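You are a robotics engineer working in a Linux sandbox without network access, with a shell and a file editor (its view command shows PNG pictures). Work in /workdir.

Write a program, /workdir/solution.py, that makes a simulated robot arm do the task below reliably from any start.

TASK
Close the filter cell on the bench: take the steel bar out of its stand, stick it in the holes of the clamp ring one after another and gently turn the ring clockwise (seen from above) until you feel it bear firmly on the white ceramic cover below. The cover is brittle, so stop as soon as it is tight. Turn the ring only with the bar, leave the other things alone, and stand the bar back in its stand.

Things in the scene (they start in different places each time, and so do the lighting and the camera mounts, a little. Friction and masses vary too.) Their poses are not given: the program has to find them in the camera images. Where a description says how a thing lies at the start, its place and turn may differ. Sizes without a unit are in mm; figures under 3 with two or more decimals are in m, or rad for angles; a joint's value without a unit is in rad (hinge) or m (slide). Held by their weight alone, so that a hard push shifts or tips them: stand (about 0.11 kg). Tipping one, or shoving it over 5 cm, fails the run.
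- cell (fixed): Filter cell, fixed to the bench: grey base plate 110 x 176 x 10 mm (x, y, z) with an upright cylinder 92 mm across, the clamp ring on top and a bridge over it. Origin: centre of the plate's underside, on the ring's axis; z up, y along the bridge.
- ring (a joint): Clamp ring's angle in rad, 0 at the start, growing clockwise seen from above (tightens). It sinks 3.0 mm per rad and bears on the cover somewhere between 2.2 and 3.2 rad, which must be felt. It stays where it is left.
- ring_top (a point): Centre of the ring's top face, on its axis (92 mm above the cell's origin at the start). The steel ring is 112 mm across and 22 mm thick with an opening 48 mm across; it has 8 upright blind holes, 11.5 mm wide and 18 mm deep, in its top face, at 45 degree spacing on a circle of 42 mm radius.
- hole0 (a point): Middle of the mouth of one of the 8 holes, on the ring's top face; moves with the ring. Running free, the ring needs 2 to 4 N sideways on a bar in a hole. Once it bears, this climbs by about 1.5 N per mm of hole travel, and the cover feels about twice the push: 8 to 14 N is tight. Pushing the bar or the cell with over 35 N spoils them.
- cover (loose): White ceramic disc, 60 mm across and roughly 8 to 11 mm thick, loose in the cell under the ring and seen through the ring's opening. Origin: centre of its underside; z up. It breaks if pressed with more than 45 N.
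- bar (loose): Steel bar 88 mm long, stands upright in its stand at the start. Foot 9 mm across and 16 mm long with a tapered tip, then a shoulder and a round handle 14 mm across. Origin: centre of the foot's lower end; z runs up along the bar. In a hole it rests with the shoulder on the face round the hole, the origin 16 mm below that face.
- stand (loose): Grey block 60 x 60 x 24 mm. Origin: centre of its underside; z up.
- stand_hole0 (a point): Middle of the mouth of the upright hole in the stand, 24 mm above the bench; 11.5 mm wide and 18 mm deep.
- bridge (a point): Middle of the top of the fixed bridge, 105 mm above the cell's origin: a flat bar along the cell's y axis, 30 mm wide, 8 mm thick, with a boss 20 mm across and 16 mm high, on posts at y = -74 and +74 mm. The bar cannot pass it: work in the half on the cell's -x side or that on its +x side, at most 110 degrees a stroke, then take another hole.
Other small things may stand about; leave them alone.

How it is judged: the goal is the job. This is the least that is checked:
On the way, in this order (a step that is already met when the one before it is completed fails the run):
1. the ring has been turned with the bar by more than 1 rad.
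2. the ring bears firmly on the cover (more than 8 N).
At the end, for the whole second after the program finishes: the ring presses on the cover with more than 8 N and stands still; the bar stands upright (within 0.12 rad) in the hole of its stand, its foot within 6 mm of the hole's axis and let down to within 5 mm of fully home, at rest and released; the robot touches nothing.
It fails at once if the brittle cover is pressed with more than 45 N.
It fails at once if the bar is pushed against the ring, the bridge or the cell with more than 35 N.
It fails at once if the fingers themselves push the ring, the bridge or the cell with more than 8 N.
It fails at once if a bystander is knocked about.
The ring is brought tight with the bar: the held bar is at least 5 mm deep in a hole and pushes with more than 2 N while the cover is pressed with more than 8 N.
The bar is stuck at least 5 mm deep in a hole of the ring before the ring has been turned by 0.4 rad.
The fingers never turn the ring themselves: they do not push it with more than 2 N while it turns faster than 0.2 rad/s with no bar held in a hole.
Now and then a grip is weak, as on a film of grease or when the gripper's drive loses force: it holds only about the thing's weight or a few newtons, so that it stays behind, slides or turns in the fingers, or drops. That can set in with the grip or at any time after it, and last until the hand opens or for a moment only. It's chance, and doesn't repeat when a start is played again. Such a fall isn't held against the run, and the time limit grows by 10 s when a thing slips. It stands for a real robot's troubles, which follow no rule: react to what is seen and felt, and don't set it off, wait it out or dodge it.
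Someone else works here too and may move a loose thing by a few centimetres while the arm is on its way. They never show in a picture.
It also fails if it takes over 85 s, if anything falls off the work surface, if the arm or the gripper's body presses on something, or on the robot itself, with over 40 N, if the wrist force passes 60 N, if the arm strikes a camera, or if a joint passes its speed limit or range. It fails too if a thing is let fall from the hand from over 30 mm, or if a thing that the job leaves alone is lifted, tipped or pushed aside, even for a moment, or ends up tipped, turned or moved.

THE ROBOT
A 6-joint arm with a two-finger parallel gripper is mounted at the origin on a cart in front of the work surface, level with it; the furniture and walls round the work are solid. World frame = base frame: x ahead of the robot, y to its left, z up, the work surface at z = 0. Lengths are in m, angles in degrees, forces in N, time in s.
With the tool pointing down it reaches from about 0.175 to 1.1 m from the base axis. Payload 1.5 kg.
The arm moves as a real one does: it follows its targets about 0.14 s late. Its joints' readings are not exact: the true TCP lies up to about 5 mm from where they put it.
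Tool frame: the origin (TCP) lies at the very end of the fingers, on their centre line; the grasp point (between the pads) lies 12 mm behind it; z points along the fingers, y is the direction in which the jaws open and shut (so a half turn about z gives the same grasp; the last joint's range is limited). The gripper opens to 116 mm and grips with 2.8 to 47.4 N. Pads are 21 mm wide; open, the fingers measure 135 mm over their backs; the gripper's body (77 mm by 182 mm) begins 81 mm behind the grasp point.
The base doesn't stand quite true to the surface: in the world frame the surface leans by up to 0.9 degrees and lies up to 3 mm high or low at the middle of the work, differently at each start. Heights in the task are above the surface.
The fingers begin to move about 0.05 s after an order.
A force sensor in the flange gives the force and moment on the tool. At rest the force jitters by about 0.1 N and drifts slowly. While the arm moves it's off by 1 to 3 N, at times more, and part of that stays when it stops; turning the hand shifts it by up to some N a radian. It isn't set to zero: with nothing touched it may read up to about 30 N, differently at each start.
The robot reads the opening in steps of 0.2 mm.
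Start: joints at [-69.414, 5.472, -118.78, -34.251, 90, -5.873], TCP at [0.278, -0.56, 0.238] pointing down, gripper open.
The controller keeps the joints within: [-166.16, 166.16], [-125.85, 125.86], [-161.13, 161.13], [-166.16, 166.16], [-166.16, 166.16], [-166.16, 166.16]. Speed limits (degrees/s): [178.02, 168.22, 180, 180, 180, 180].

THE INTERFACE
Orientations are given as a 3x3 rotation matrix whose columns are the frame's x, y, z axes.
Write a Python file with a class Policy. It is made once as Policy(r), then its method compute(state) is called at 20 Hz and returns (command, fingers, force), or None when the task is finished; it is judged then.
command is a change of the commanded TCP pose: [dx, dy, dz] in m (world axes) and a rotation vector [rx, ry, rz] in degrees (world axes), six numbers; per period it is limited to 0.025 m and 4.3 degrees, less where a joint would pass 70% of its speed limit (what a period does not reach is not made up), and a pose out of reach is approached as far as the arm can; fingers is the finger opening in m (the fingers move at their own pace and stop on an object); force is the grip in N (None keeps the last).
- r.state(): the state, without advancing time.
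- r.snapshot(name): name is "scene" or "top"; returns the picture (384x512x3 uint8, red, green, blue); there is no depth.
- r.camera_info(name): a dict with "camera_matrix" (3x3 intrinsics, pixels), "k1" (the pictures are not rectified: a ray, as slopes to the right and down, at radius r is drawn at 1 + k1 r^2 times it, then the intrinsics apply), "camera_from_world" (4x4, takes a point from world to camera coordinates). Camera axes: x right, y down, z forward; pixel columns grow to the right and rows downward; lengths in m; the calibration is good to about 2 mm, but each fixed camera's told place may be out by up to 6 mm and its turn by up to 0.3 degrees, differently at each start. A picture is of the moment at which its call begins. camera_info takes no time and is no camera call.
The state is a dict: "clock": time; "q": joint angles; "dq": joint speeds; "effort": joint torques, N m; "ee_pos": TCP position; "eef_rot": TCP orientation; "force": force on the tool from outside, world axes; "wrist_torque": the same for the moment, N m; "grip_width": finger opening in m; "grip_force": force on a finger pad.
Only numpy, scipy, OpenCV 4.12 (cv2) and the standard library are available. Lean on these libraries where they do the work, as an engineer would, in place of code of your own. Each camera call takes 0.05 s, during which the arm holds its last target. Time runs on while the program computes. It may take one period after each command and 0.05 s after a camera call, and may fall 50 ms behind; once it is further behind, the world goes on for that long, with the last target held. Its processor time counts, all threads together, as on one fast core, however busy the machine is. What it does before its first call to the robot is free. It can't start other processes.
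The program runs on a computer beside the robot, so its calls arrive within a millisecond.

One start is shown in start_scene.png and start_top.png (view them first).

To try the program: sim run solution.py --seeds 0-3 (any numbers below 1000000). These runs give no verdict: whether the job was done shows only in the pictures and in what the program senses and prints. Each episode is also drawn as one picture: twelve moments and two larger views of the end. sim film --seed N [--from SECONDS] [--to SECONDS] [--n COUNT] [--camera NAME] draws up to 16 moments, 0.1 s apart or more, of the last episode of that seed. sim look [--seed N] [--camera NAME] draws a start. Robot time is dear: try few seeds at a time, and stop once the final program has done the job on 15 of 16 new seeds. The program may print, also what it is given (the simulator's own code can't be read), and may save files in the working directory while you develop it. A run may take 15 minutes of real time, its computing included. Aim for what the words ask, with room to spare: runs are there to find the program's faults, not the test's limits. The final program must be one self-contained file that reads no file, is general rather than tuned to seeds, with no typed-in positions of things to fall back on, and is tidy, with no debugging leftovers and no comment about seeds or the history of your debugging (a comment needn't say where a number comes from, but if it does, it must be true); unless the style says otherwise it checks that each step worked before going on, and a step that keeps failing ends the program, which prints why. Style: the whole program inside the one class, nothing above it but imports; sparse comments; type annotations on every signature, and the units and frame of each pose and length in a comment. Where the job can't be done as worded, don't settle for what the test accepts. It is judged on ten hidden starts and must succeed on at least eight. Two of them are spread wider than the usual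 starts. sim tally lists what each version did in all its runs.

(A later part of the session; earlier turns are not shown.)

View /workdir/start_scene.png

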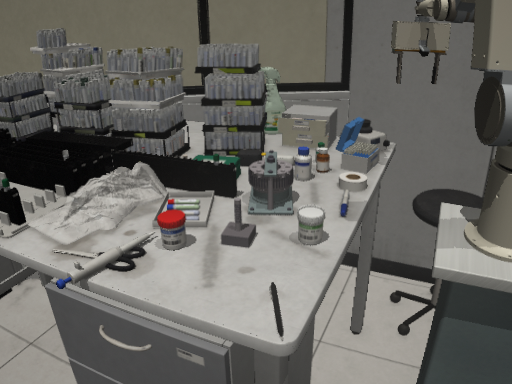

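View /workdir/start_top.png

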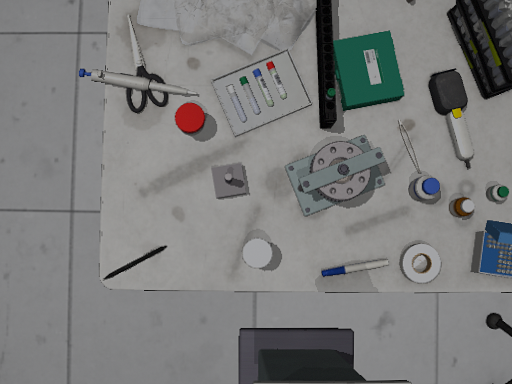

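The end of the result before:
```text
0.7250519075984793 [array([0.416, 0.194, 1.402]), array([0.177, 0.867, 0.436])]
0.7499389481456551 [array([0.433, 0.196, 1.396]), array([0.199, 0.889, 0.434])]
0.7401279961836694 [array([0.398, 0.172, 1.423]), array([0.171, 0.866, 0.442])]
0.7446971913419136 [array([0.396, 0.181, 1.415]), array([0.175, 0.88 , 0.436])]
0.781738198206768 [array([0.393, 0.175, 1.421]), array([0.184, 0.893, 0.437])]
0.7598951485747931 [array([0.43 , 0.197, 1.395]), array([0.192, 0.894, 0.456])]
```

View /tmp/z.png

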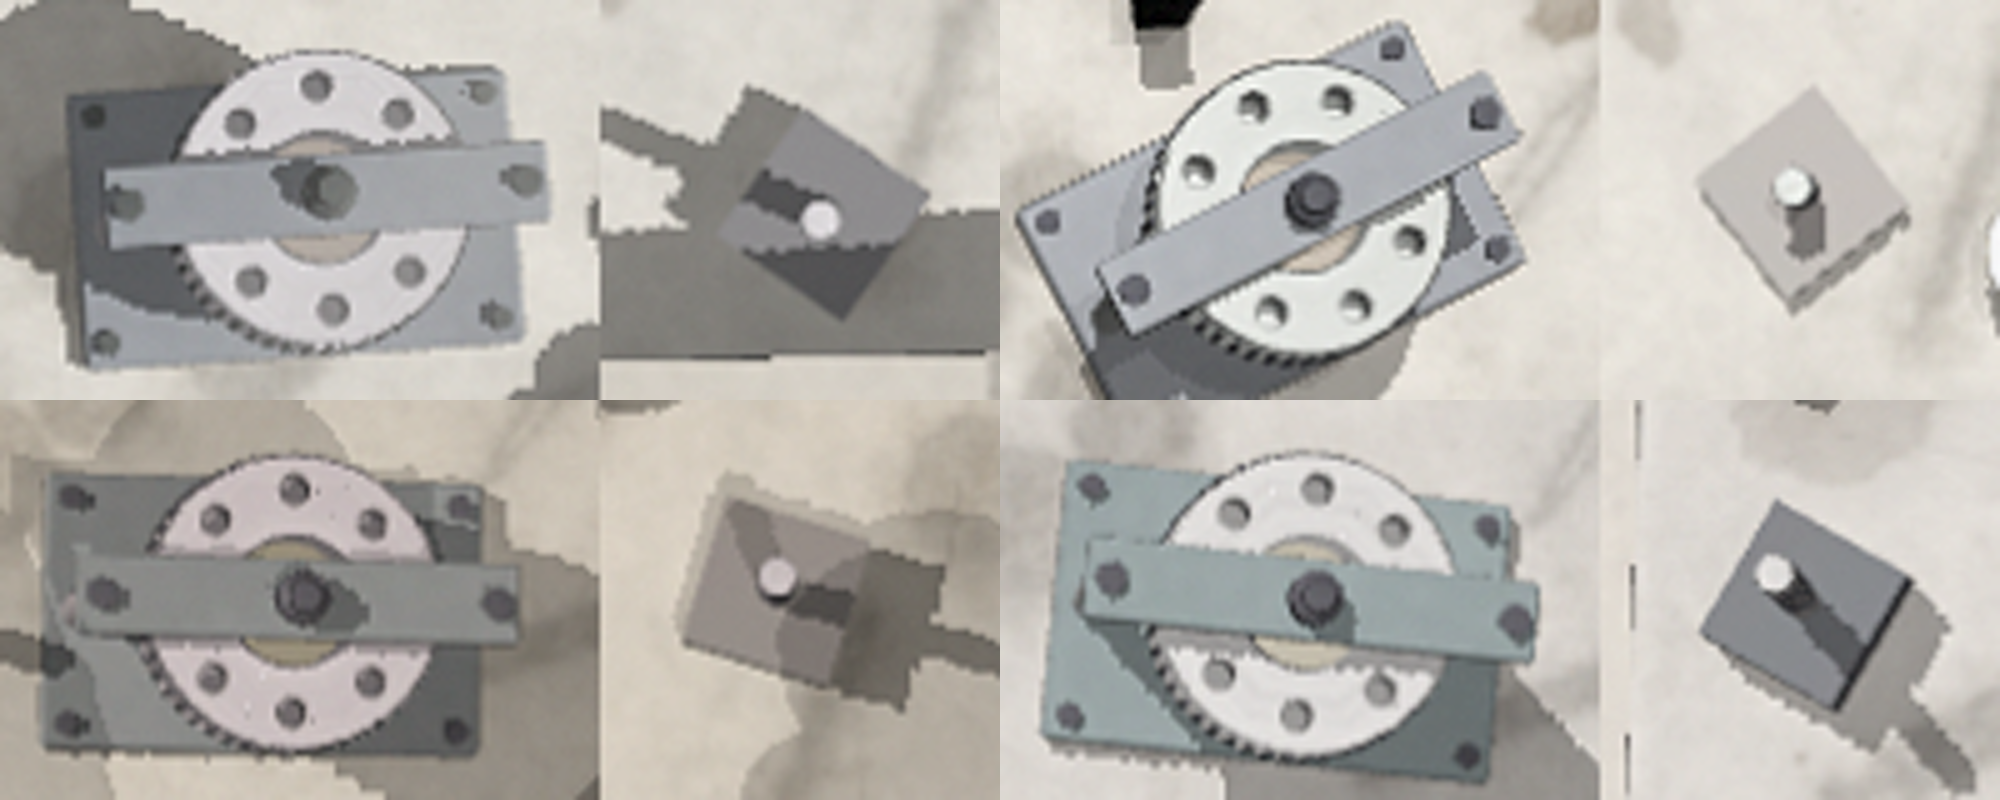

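```bash
cd /workdir; cat > dev/probe2.py <<'E'
import numpy as np, pickle, time
from scipy.spatial.transform import Rotation as Rot
class Policy:
    def __init__(self, r):
        self.r=r; s=r.state(); self.p=s['ee_pos'].copy(); self.R=s['eef_rot'].copy(); self.w=.116; self.log=[]; self.shots=[]
        self.g=self.run()
    def ori(self,yaw,tilt):
        return (Rot.from_euler('y',-tilt,degrees=True)*Rot.from_euler('z',yaw,degrees=True)).as_matrix()@np.diag([1,-1,-1.])
    def move(self,p,R,T):
        p0=self.p.copy(); R0=self.R.copy(); rv=Rot.from_matrix(R@R0.T).as_rotvec(); n=int(T*20); u0=0
        for i in range(1,n+1):
            u=(1-np.cos(np.pi*i/n))/2
            d=(np.array(p)-p0)*(u-u0); self.p=self.p+d
            yield np.r_[d,np.degrees(rv)*(u-u0)]; u0=u
        self.R=R
    def wait(self,T):
        for i in range(int(T*20)): yield np.zeros(6)
    def shot(self):
        self.shots.append(dict(state=self.r.state(),top=self.r.snapshot('top'),scene=self.r.snapshot('scene')))
    def run(self):
        self.shot()
        self.w=0.05
        yield from self.move([.48,.0,.2],self.ori(0,45),2.5); yield from self.wait(.6); self.shot()
        self.w=0.0; yield from self.wait(1); self.shot(); self.w=.05
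        yield from self.move([.48,.2,.16],self.ori(0,45),1.2); yield from self.wait(.6); self.shot()
        yield from self.move([.48,.2,.16],self.ori(-65,45),1.5); yield from self.wait(.6); self.shot()
        yield from self.move([.48,.3,.13],self.ori(-65,0),1.2); yield from self.wait(.6); self.shot()
        yield from self.move([.48,.3,.13],self.ori(25,0),2); yield from self.wait(.6); self.shot()
        yield from self.move([.48,.3,.14],self.ori(25,0),1.5); yield from self.wait(.6)
        yield from self.move([.48,.31,.14],self.ori(25,0),1.5); yield from self.wait(.6)
        yield from self.move([.48,.30,.14],self.ori(25,0),1.5); yield from self.wait(.6)
        pickle.dump(dict(log=self.log,shots=self.shots,info={n:self.r.camera_info(n) for n in('top','scene')}),open('data/p2.pkl','wb'))
    def compute(self,s):
        self.log.append(dict(s,cmd=self.p.copy()))
        c=next(self.g,None)
        return None if c is None else (c,self.w,20)
E
sim run dev/probe2.py --seeds 1; python3 -c "
import pickle,cv2,numpy as np
d=pickle.load(open('data/p2.pkl','rb'))
S=d['shots'][1:]
cv2.imwrite('/tmp/z.png',np.vstack([np.hstack([s[n][:,:,::-1] for s in S[i:i+3]]) for i in (0,3) for n in('top','scene')]))
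np.set_printoptions(precision=2,suppress=True,linewidth=200)
for l in d['log'][::4]: print(round(l['clock'],2),l['cmd']*1e3,(l['ee_pos']-l['cmd'])*1e3,l['force'],l['wrist_torque'],round(l['grip_width']*1e3,1),l['grip_force'])
"; python3 -c "import matplotlib"
```

View /tmp/z.png

```text
seed 1: ran (20.7 s)
  peaks (forces smoothed over 0.04 s; joint_speed as a share of its limit): {'wrist_N': 0.86, 'joint_speed': 0.58}
seed 1 drawn, picture: /workdir/pics/film_25_1.png
1 run
0.0 [ 278.28 -559.11  237.68] [0. 0. 0.] [ 0.59 -5.24 -2.19] [ 0.02  0.01 -0.  ] 116.1 0.0
0.3 [ 281.45 -550.32  237.09] [-3.04 -8.82  1.43] [ 0.5  -4.88 -2.46] [-0.01  0.03 -0.  ] 101.8 0.0
0.5 [ 290.76 -524.53  235.35] [ -7.09 -22.33   4.45] [ 0.4  -4.44 -1.11] [-0.04  0.04 -0.01] 75.9 0.0
0.7 [ 305.62 -483.34  232.58] [-10.64 -30.71   3.77] [ 0.86 -5.63 -3.76] [ 0.01  0.06 -0.03] 52.1 0.0
0.9 [ 325.1  -429.35  228.94] [-13.49 -39.63   4.75] [ 0.71 -4.17 -1.51] [ 0.03  0.1  -0.03] 50.1 0.0
1.1 [ 347.97 -365.94  224.67] [-15.62 -45.93   5.28] [-0.92 -4.43 -1.94] [ 0.08  0.16 -0.03] 50.1 0.0
1.3 [ 372.81 -297.11  220.03] [-16.76 -49.53   5.68] [-0.18 -3.77  1.29] [ 0.09  0.23 -0.03] 50.1 0.0
1.5 [ 398.04 -227.17  215.31] [-16.79 -50.2    5.96] [ 0.39 -3.44 -1.61] [ 0.12  0.32 -0.03] 50.1 0.0
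1.7 [ 422.08 -160.53  210.82] [-15.48 -48.     8.63] [-1.2  -3.84 -1.5 ] [ 0.14  0.34 -0.04] 50.1 0.0
1.9 [ 443.43 -101.36  206.83] [-13.16 -41.75   8.69] [ 0.74 -1.92  0.75] [ 0.12  0.44 -0.03] 50.1 0.0
2.1 [460.74 -53.39 203.6 ] [-10.78 -33.2    6.97] [ 0.16 -1.83 -0.75] [ 0.08  0.4  -0.04] 50.1 0.0
2.3 [472.92 -19.63 201.32] [-12.11 -21.15   1.86] [ 0.58 -1.05 -0.63] [ 0.08  0.5  -0.  ] 50.1 0.0
2.5 [479.2   -2.2  200.15] [-7.94 -9.79  1.26] [-0.24 -0.96 -0.84] [ 0.06  0.5  -0.02] 50.1 0.0
2.7 [480.  -0. 200.] [-2.99 -0.53  0.96] [-0.87 -1.83 -0.42] [ 0.04  0.5  -0.01] 50.1 0.0
2.9 [480.  -0. 200.] [-0.58 -0.62  1.58] [-1.28 -1.47 -1.01] [ 0.03  0.5  -0.01] 50.1 0.0
3.1 [480.  -0. 200.] [-0.11 -0.84  1.18] [-1.49 -1.43 -0.59] [ 0.04  0.5  -0.01] 50.1 0.0
3.4 [480.  -0. 200.] [ 0.12 -0.67  0.82] [-1.16 -1.54 -0.27] [ 0.03  0.53 -0.02] 47.1 0.0
3.6 [480.  -0. 200.] [ 0.14 -0.31  0.79] [-0.85 -1.24 -0.92] [ 0.04  0.5  -0.01] 22.9 0.0
3.8 [480.  -0. 200.] [ 0.16 -0.28  0.79] [-0.76 -1.24 -0.78] [ 0.04  0.51 -0.04] 1.4 0.0
4.0 [480.  -0. 200.] [ 0.15 -0.27  0.78] [-0.87 -1.09 -0.71] [ 0.03  0.52 -0.01] 0.5 0.0
4.2 [480.  -0. 200.] [ 0.18 -0.29  0.8 ] [-0.95 -1.28 -0.78] [ 0.03  0.51 -0.02] 0.5 0.0
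4.5 [480.     3.41 199.32] [ 0.18 -3.78  1.48] [-0.84 -1.34 -0.26] [ 0.03  0.5  -0.04] 3.3 0.0
4.7 [480.    29.29 194.14] [  0.27 -20.58   5.19] [-0.18 -3.43 -1.33] [-0.    0.49 -0.09] 27.5 0.0
4.9 [480.    74.12 185.18] [  0.3  -33.04   7.22] [-1.04 -1.94 -0.54] [ 0.02  0.51 -0.05] 48.7 0.0
5.1 [480.   125.88 174.82] [  0.18 -36.54   7.32] [-0.18 -1.07 -0.58] [ 0.02  0.5  -0.02] 50.1 0.0
5.3 [480.   170.71 165.86] [  0.29 -29.94   7.78] [-1.36 -2.6  -0.05] [ 0.05  0.49 -0.02] 50.1 0.0
5.5 [480.   196.59 160.68] [  0.18 -15.22   5.81] [-0.87 -2.28 -0.7 ] [ 0.07  0.52 -0.01] 50.1 0.0
5.7 [480. 200. 160.] [ 0.07 -0.42  2.26] [-1.01 -1.6  -0.94] [ 0.07  0.51 -0.01] 50.1 0.0
5.9 [480. 200. 160.] [ 0.04 -0.34  1.22] [-0.96 -1.84 -0.4 ] [ 0.03  0.51 -0.04] 50.1 0.0
6.1 [480. 200. 160.] [-0.05 -0.41  0.77] [-1.13 -1.77 -0.13] [ 0.04  0.5  -0.04] 50.1 0.0
6.4 [480. 200. 160.] [-0.06 -0.44  0.6 ] [-1.4  -1.65 -0.18] [ 0.03  0.49 -0.04] 50.1 0.0
6.6 [480. 200. 160.] [-0.1  -0.41  0.54] [-0.31 -1.65 -0.94] [ 0.03  0.49 -0.02] 50.1 0.0
6.8 [480. 200. 160.] [-0.12 -0.42  0.47] [-0.69 -1.72 -1.77] [ 0.03  0.52 -0.03] 50.1 0.0
7.0 [480. 200. 160.] [-0.09 -0.57  0.39] [-0.44 -3.21 -0.4 ] [ 0.02  0.52 -0.05] 50.1 0.0
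7.2 [480. 200. 160.] [-0.09 -0.71  0.22] [-1.57 -3.51 -1.16] [ 0.02  0.51 -0.04] 50.1 0.0
7.4 [480. 200. 160.] [-0.11 -0.74  0.05] [-1.06 -4.9  -0.9 ] [ 0.03  0.52 -0.04] 50.1 0.0
7.6 [480. 200. 160.] [-0.14 -0.8  -0.11] [-1.18 -4.48 -1.57] [ 0.03  0.52 -0.03] 50.1 0.0
7.8 [480. 200. 160.] [-0.18 -0.81 -0.23] [-1.66 -5.12 -0.14] [ 0.03  0.51 -0.04] 50.1 0.0
8.0 [480. 200. 160.] [-0.2  -0.81 -0.28] [-1.16 -5.22 -0.89] [ 0.02  0.5  -0.05] 50.1 0.0
8.2 [480. 200. 160.] [ 0.   -0.74 -0.16] [-1.07 -4.9  -1.31] [ 0.01  0.52 -0.04] 50.1 0.0
8.4 [480. 200. 160.] [ 0.45 -0.56  0.1 ] [-1.3  -5.33 -1.07] [ 0.01  0.53 -0.04] 50.1 0.0
8.7 [480.   206.7  157.99] [ 0.28 -7.2   0.7 ] [-1.76 -5.51 -1.76] [ 0.01  0.51 -0.07] 50.1 0.0
8.9 [480.  225.  152.5] [ -0.28 -15.45   0.82] [-2.3  -6.19 -2.64] [ 0.01  0.46 -0.07] 50.1 0.0
9.1 [480. 250. 145.] [ -0.11 -19.41   3.52] [-1.32 -6.28 -1.71] [ 0.03  0.38 -0.04] 50.1 0.0
9.3 [480.  275.  137.5] [  0.59 -18.63   5.68] [ 0.71 -4.06 -1.39] [ 0.02  0.25 -0.04] 50.1 0.0
9.5 [480.   293.3  132.01] [  1.5  -13.56   6.18] [ 0.29 -5.04 -2.64] [0.02 0.12 0.  ] 50.1 0.0
9.7 [480. 300. 130.] [ 3.19 -4.91  7.35] [ 1.46 -4.77 -1.36] [ 0.02  0.01 -0.  ] 50.1 0.0
9.9 [480. 300. 130.] [ 1.89 -1.16  4.25] [-0.05 -5.19 -2.6 ] [ 0.02  0.02 -0.01] 50.1 0.0
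10.1 [480. 300. 130.] [ 0.28 -0.85  1.61] [ 1.06 -5.14 -2.25] [ 0.01 -0.01 -0.01] 50.1 0.0
10.3 [480. 300. 130.] [-0.08 -0.69  0.76] [ 1.33 -5.39 -2.07] [ 0.02 -0.    0.02] 50.1 0.0
10.6 [480. 300. 130.] [-0.24 -0.64  0.45] [ 1.96 -5.14 -2.16] [0.01 0.01 0.02] 50.1 0.0
10.8 [480. 300. 130.] [-0.26 -0.64  0.45] [ 0.82 -4.39 -2.  ] [ 0.01 -0.01 -0.01] 50.1 0.0
11.0 [480. 300. 130.] [-0.24 -0.65  0.47] [ 1.5  -5.31 -1.87] [ 0.01 -0.02  0.01] 50.1 0.0
11.2 [480. 300. 130.] [-0.23 -0.63  0.46] [ 1.19 -4.11 -1.34] [ 0.01  0.02 -0.02] 50.1 0.0
11.4 [480. 300. 130.] [-0.24 -0.62  0.47] [ 2.52 -3.8  -2.91] [ 0. -0. -0.] 50.1 0.0
11.6 [480. 300. 130.] [-0.28 -0.55  0.46] [ 0.91 -2.35 -2.4 ] [ 0.02  0.   -0.03] 50.1 0.0
11.8 [480. 300. 130.] [-0.34 -0.48  0.43] [ 2.12 -1.61 -2.04] [-0.    0.02 -0.04] 50.1 0.0
12.0 [480. 300. 130.] [-0.35 -0.44  0.44] [ 2.99 -2.36 -2.72] [ 0.01  0.01 -0.01] 50.1 0.0
12.2 [480. 300. 130.] [-0.39 -0.38  0.45] [ 1.73 -0.19 -1.71] [0.01 0.02 0.  ] 50.1 0.0
12.4 [480. 300. 130.] [-0.37 -0.35  0.46] [ 1.72 -1.18 -1.52] [ 0.    0.01 -0.01] 50.1 0.0
12.6 [480. 300. 130.] [-0.38 -0.34  0.45] [ 1.31 -0.3  -1.08] [ 0.02  0.01 -0.02] 50.1 0.0
12.8 [480. 300. 130.] [-0.39 -0.33  0.45] [ 1.35 -0.12 -1.08] [ 0.03  0.01 -0.02] 50.1 0.0
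13.0 [480. 300. 130.] [-0.4  -0.34  0.45] [ 1.31 -0.32 -1.2 ] [ 0.02 -0.   -0.  ] 50.1 0.0
13.3 [480.   300.   130.43] [ 0.04 -0.12  0.36] [ 1.09 -0.04 -1.33] [ 0.    0.01 -0.01] 50.1 0.0
13.5 [480.   300.   131.65] [ 0.05 -0.14 -0.87] [ 1.14 -0.25 -1.44] [ 0.02 -0.   -0.  ] 50.1 0.0
13.7 [480.   300.   133.45] [ 0.1  -0.09 -2.39] [ 1.18 -0.22 -2.2 ] [ 0.01  0.   -0.  ] 50.1 0.0
13.9 [480.   300.   135.52] [-0.58 -0.43 -1.92] [ 1.35  0.06 -2.77] [0.02 0.04 0.03] 50.1 0.0
14.1 [480.  300.  137.5] [ 0.16 -0.06 -0.5 ] [ 1.15 -0.03 -2.12] [ 0.01  0.01 -0.  ] 50.1 0.0
14.3 [480.   300.   139.05] [ 0.06 -0.14 -0.18] [ 1.42 -0.29 -2.36] [-0.    0.03 -0.01] 50.1 0.0
14.5 [480.   300.   139.89] [ 0.04 -0.12  0.36] [ 0.88  0.09 -2.99] [ 0.01  0.02 -0.01] 50.1 0.0
14.7 [480. 300. 140.] [ 0.03 -0.17  0.78] [ 1.58 -0.05 -2.55] [ 0.01  0.03 -0.01] 50.1 0.0
14.9 [480. 300. 140.] [-0.04 -0.17  0.75] [ 1.29  0.09 -2.62] [0.02 0.04 0.  ] 50.1 0.0
15.1 [480. 300. 140.] [-0.01 -0.17  0.78] [ 1.38 -0.38 -2.51] [0.03 0.01 0.01] 50.1 0.0
15.3 [480.   300.11 140.  ] [-0.04 -0.25  0.78] [ 1.07 -0.08 -2.69] [0.01 0.03 0.01] 50.1 0.0
15.5 [480.   300.95 140.  ] [-0.06 -1.12  0.76] [ 1.37 -0.27 -2.69] [ 0.02  0.03 -0.01] 50.1 0.0
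15.7 [480.  302.5 140. ] [ 1.02 -2.16  1.71] [ 0.86 -0.89 -2.9 ] [ 0.02  0.04 -0.01] 50.1 0.0
15.9 [480.   304.48 140.  ] [ 2.06 -3.63  2.65] [ 0.87 -0.62 -3.05] [-0.01  0.03 -0.01] 50.1 0.0
16.1 [480.   306.55 140.  ] [ 1.42 -2.85  2.8 ] [ 0.79 -1.33 -2.  ] [ 0.    0.01 -0.03] 50.1 0.0
16.3 [480.   308.35 140.  ] [ 0.45 -1.84  1.26] [ 1.21 -0.05 -2.12] [ 0.02  0.02 -0.02] 50.1 0.0
16.5 [480.   309.57 140.  ] [ 0.27 -1.15  0.96] [ 1.26 -0.87 -2.04] [ 0.01  0.   -0.02] 50.1 0.0
16.7 [480. 310. 140.] [ 0.1  -0.67  0.78] [ 0.81 -0.57 -1.82] [ 0.01  0.   -0.02] 50.1 0.0
16.9 [480. 310. 140.] [ 0.07 -0.45  0.74] [ 1.17 -0.64 -1.85] [ 0.01  0.02 -0.01] 50.1 0.0
17.1 [480. 310. 140.] [ 0.08 -0.48  0.75] [ 0.99 -0.54 -1.77] [ 0.02  0.03 -0.02] 50.1 0.0
17.3 [480. 310. 140.] [ 0.08 -0.48  0.77] [ 0.73 -0.42 -1.88] [ 0.02  0.01 -0.01] 50.1 0.0
17.5 [480.   309.57 140.  ] [ 0.08 -0.06  0.73] [ 1.06 -0.65 -1.92] [ 0.02  0.02 -0.02] 50.1 0.0
17.7 [480.   308.35 140.  ] [0.09 1.17 0.75] [ 1.08 -0.6  -1.85] [0.01 0.02 0.01] 50.1 0.0
17.9 [480.   306.55 140.  ] [0.08 2.95 0.73] [ 1.15 -0.53 -1.9 ] [ 0.02  0.03 -0.02] 50.1 0.0
18.1 [480.   304.48 140.  ] [0.97 3.6  0.72] [ 1.63 -0.47 -2.08] [ 0.02  0.02 -0.01] 50.1 0.0
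18.3 [480.  302.5 140. ] [0.51 1.66 0.54] [ 1.93 -0.43 -2.1 ] [ 0.02  0.01 -0.01] 50.1 0.0
18.5 [480.   300.95 140.  ] [-0.06  0.48  0.5 ] [ 0.86 -0.41 -1.71] [ 0.01  0.   -0.  ] 50.1 0.0
18.7 [480.   300.11 140.  ] [-0.04 -0.07  0.6 ] [ 1.64 -0.43 -1.93] [ 0.02  0.02 -0.01] 50.1 0.0
18.9 [480. 300. 140.] [ 0.1  -0.48  0.72] [ 1.69 -0.81 -2.06] [-0.01  0.02 -0.02] 50.1 0.0
19.1 [480. 300. 140.] [ 0.12 -0.44  0.75] [ 1.67 -0.6  -2.31] [ 0.01  0.03 -0.03] 50.1 0.0
19.3 [480. 300. 140.] [ 0.15 -0.46  0.78] [ 1.49 -0.92 -2.25] [ 0.02  0.02 -0.03] 50.1 0.0
Traceback (most recent call last):
  File "<string>", line 1, in <module>
    import matplotlib
ModuleNotFoundError: No module named 'matplotlib'
```

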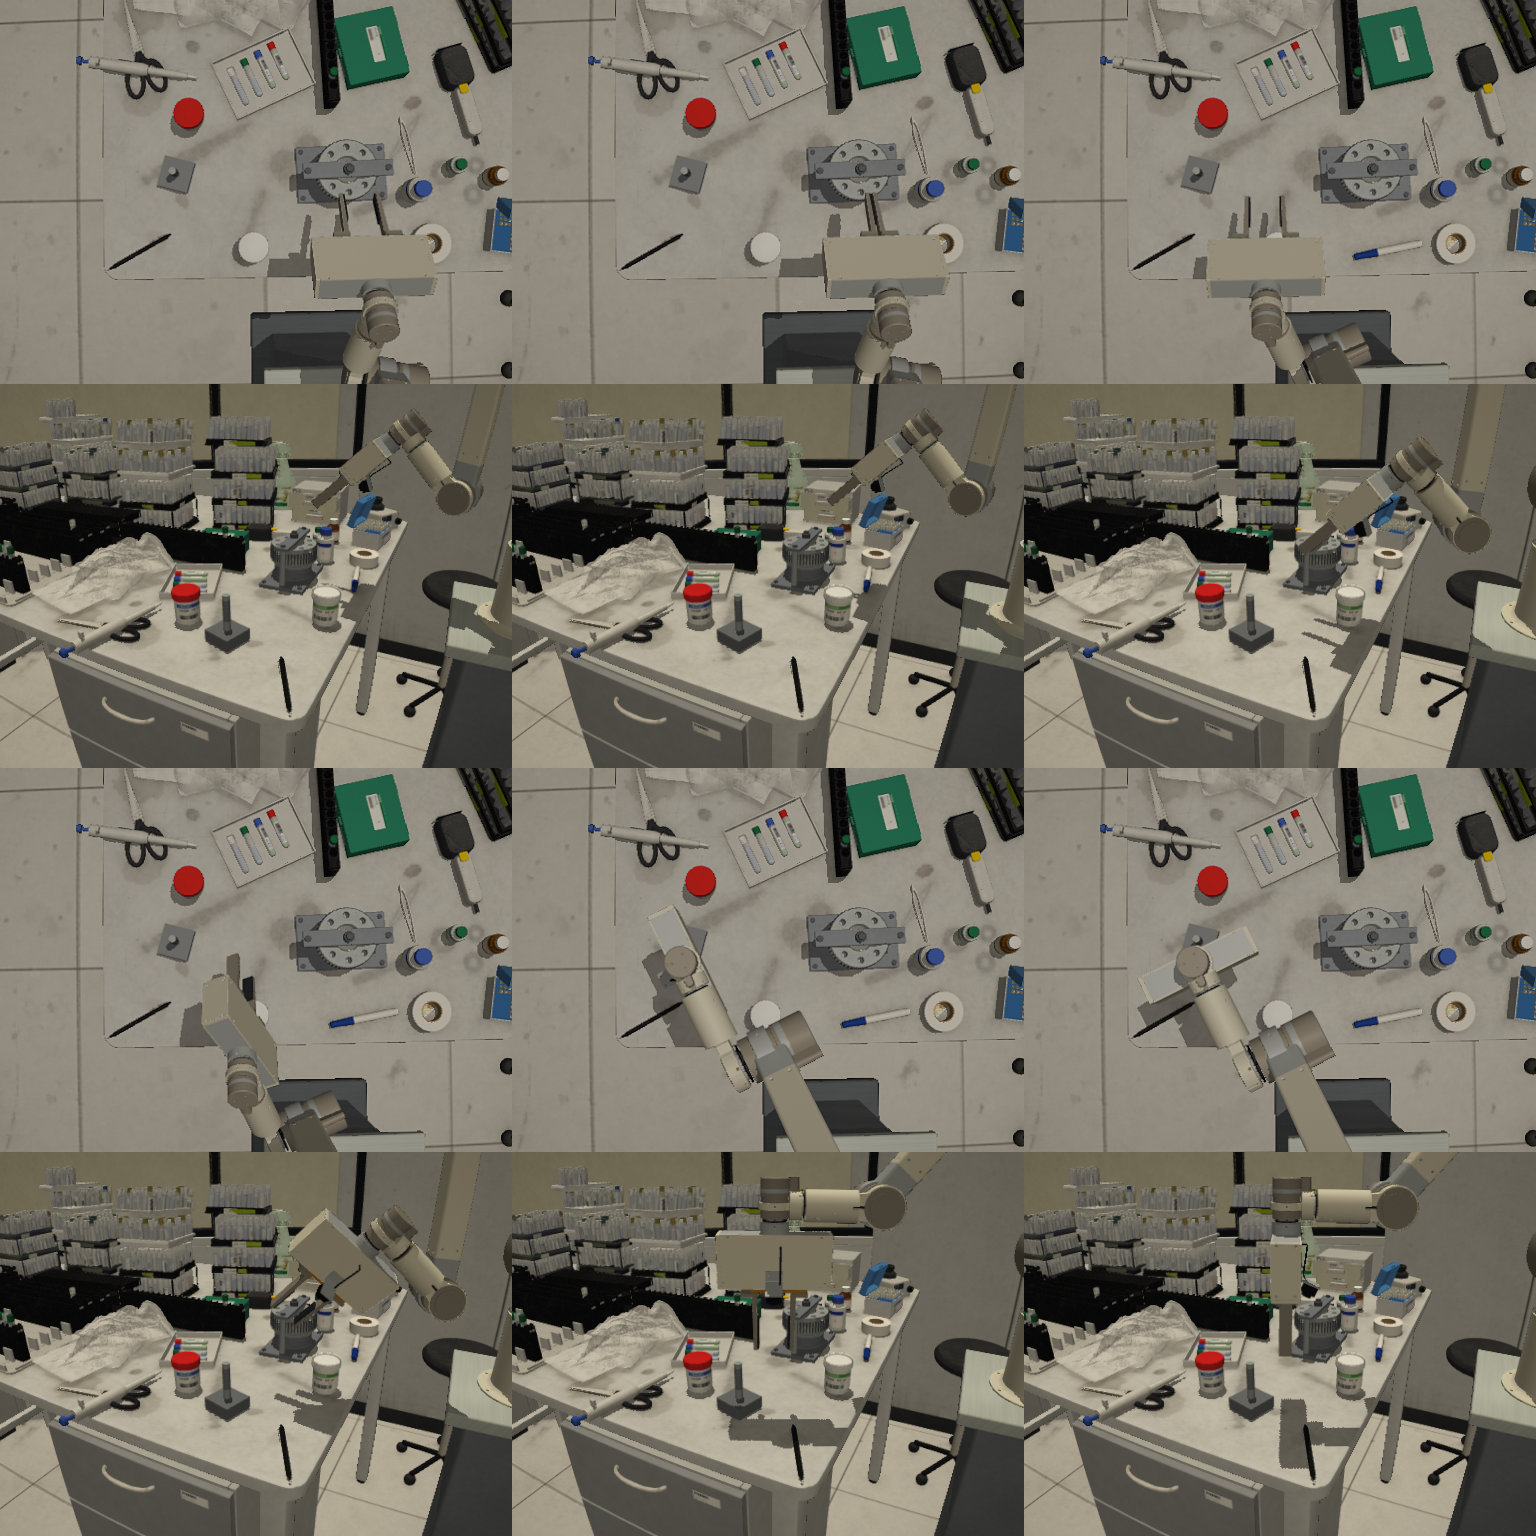

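```bash
cd /workdir; cat > dev/ov.py <<'E'
import pickle,cv2,numpy as np,itertools
d=pickle.load(open('data/p2.pkl','rb'))
def proj(info,P):
    T=info['camera_from_world'];K=info['camera_matrix'];p=P@T[:3,:3].T+T[:3,3];s=p[...,:2]/p[...,2:]
    s=s*(1+info['k1']*(s**2).sum(-1,keepdims=True));return s*K[0,0]+K[:2,2]
def box(lo,hi):
    C=np.array(list(itertools.product(*zip(lo,hi))))
    return [(C[i],C[j]) for i in range(8) for j in range(i) if bin(i^j).count('1')==1]
T=[]
for k,n in [(3,'top'),(4,'top'),(6,'top'),(3,'scene'),(5,'scene'),(6,'scene')]:
    s=d['shots'][k];st=s['state'];R=st['eef_rot'];p=st['ee_pos'];w=st['grip_width']/2
    c=proj(d['info'][n],p+R@[0,0,-.09]).round().astype(int)-65
    im=cv2.resize(np.clip(s[n][c[1]:c[1]+130,c[0]:c[0]+130,::-1]*1.5,0,255).astype('u1'),None,fx=5,fy=5,interpolation=cv2.INTER_CUBIC)
    for a,b in box([-.0385,-.091,-.17],[.0385,.091,-.093])+box([-.0105,w,-.08],[.0105,w+.0095,0])+box([-.0105,-w-.0095,-.08],[.0105,-w,0]):
        q=((proj(d['info'][n],np.array([a,b])@R.T+p)-c+.5)*5-.5).round().astype(int)
        cv2.line(im,tuple(q[0]),tuple(q[1]),(0,0,255),1)
    T.append(im)
cv2.imwrite('/tmp/z.png',np.vstack([np.hstack(T[:3]),np.hstack(T[3:])]))
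E
python3 dev/ov.py
```

View /tmp/z.png

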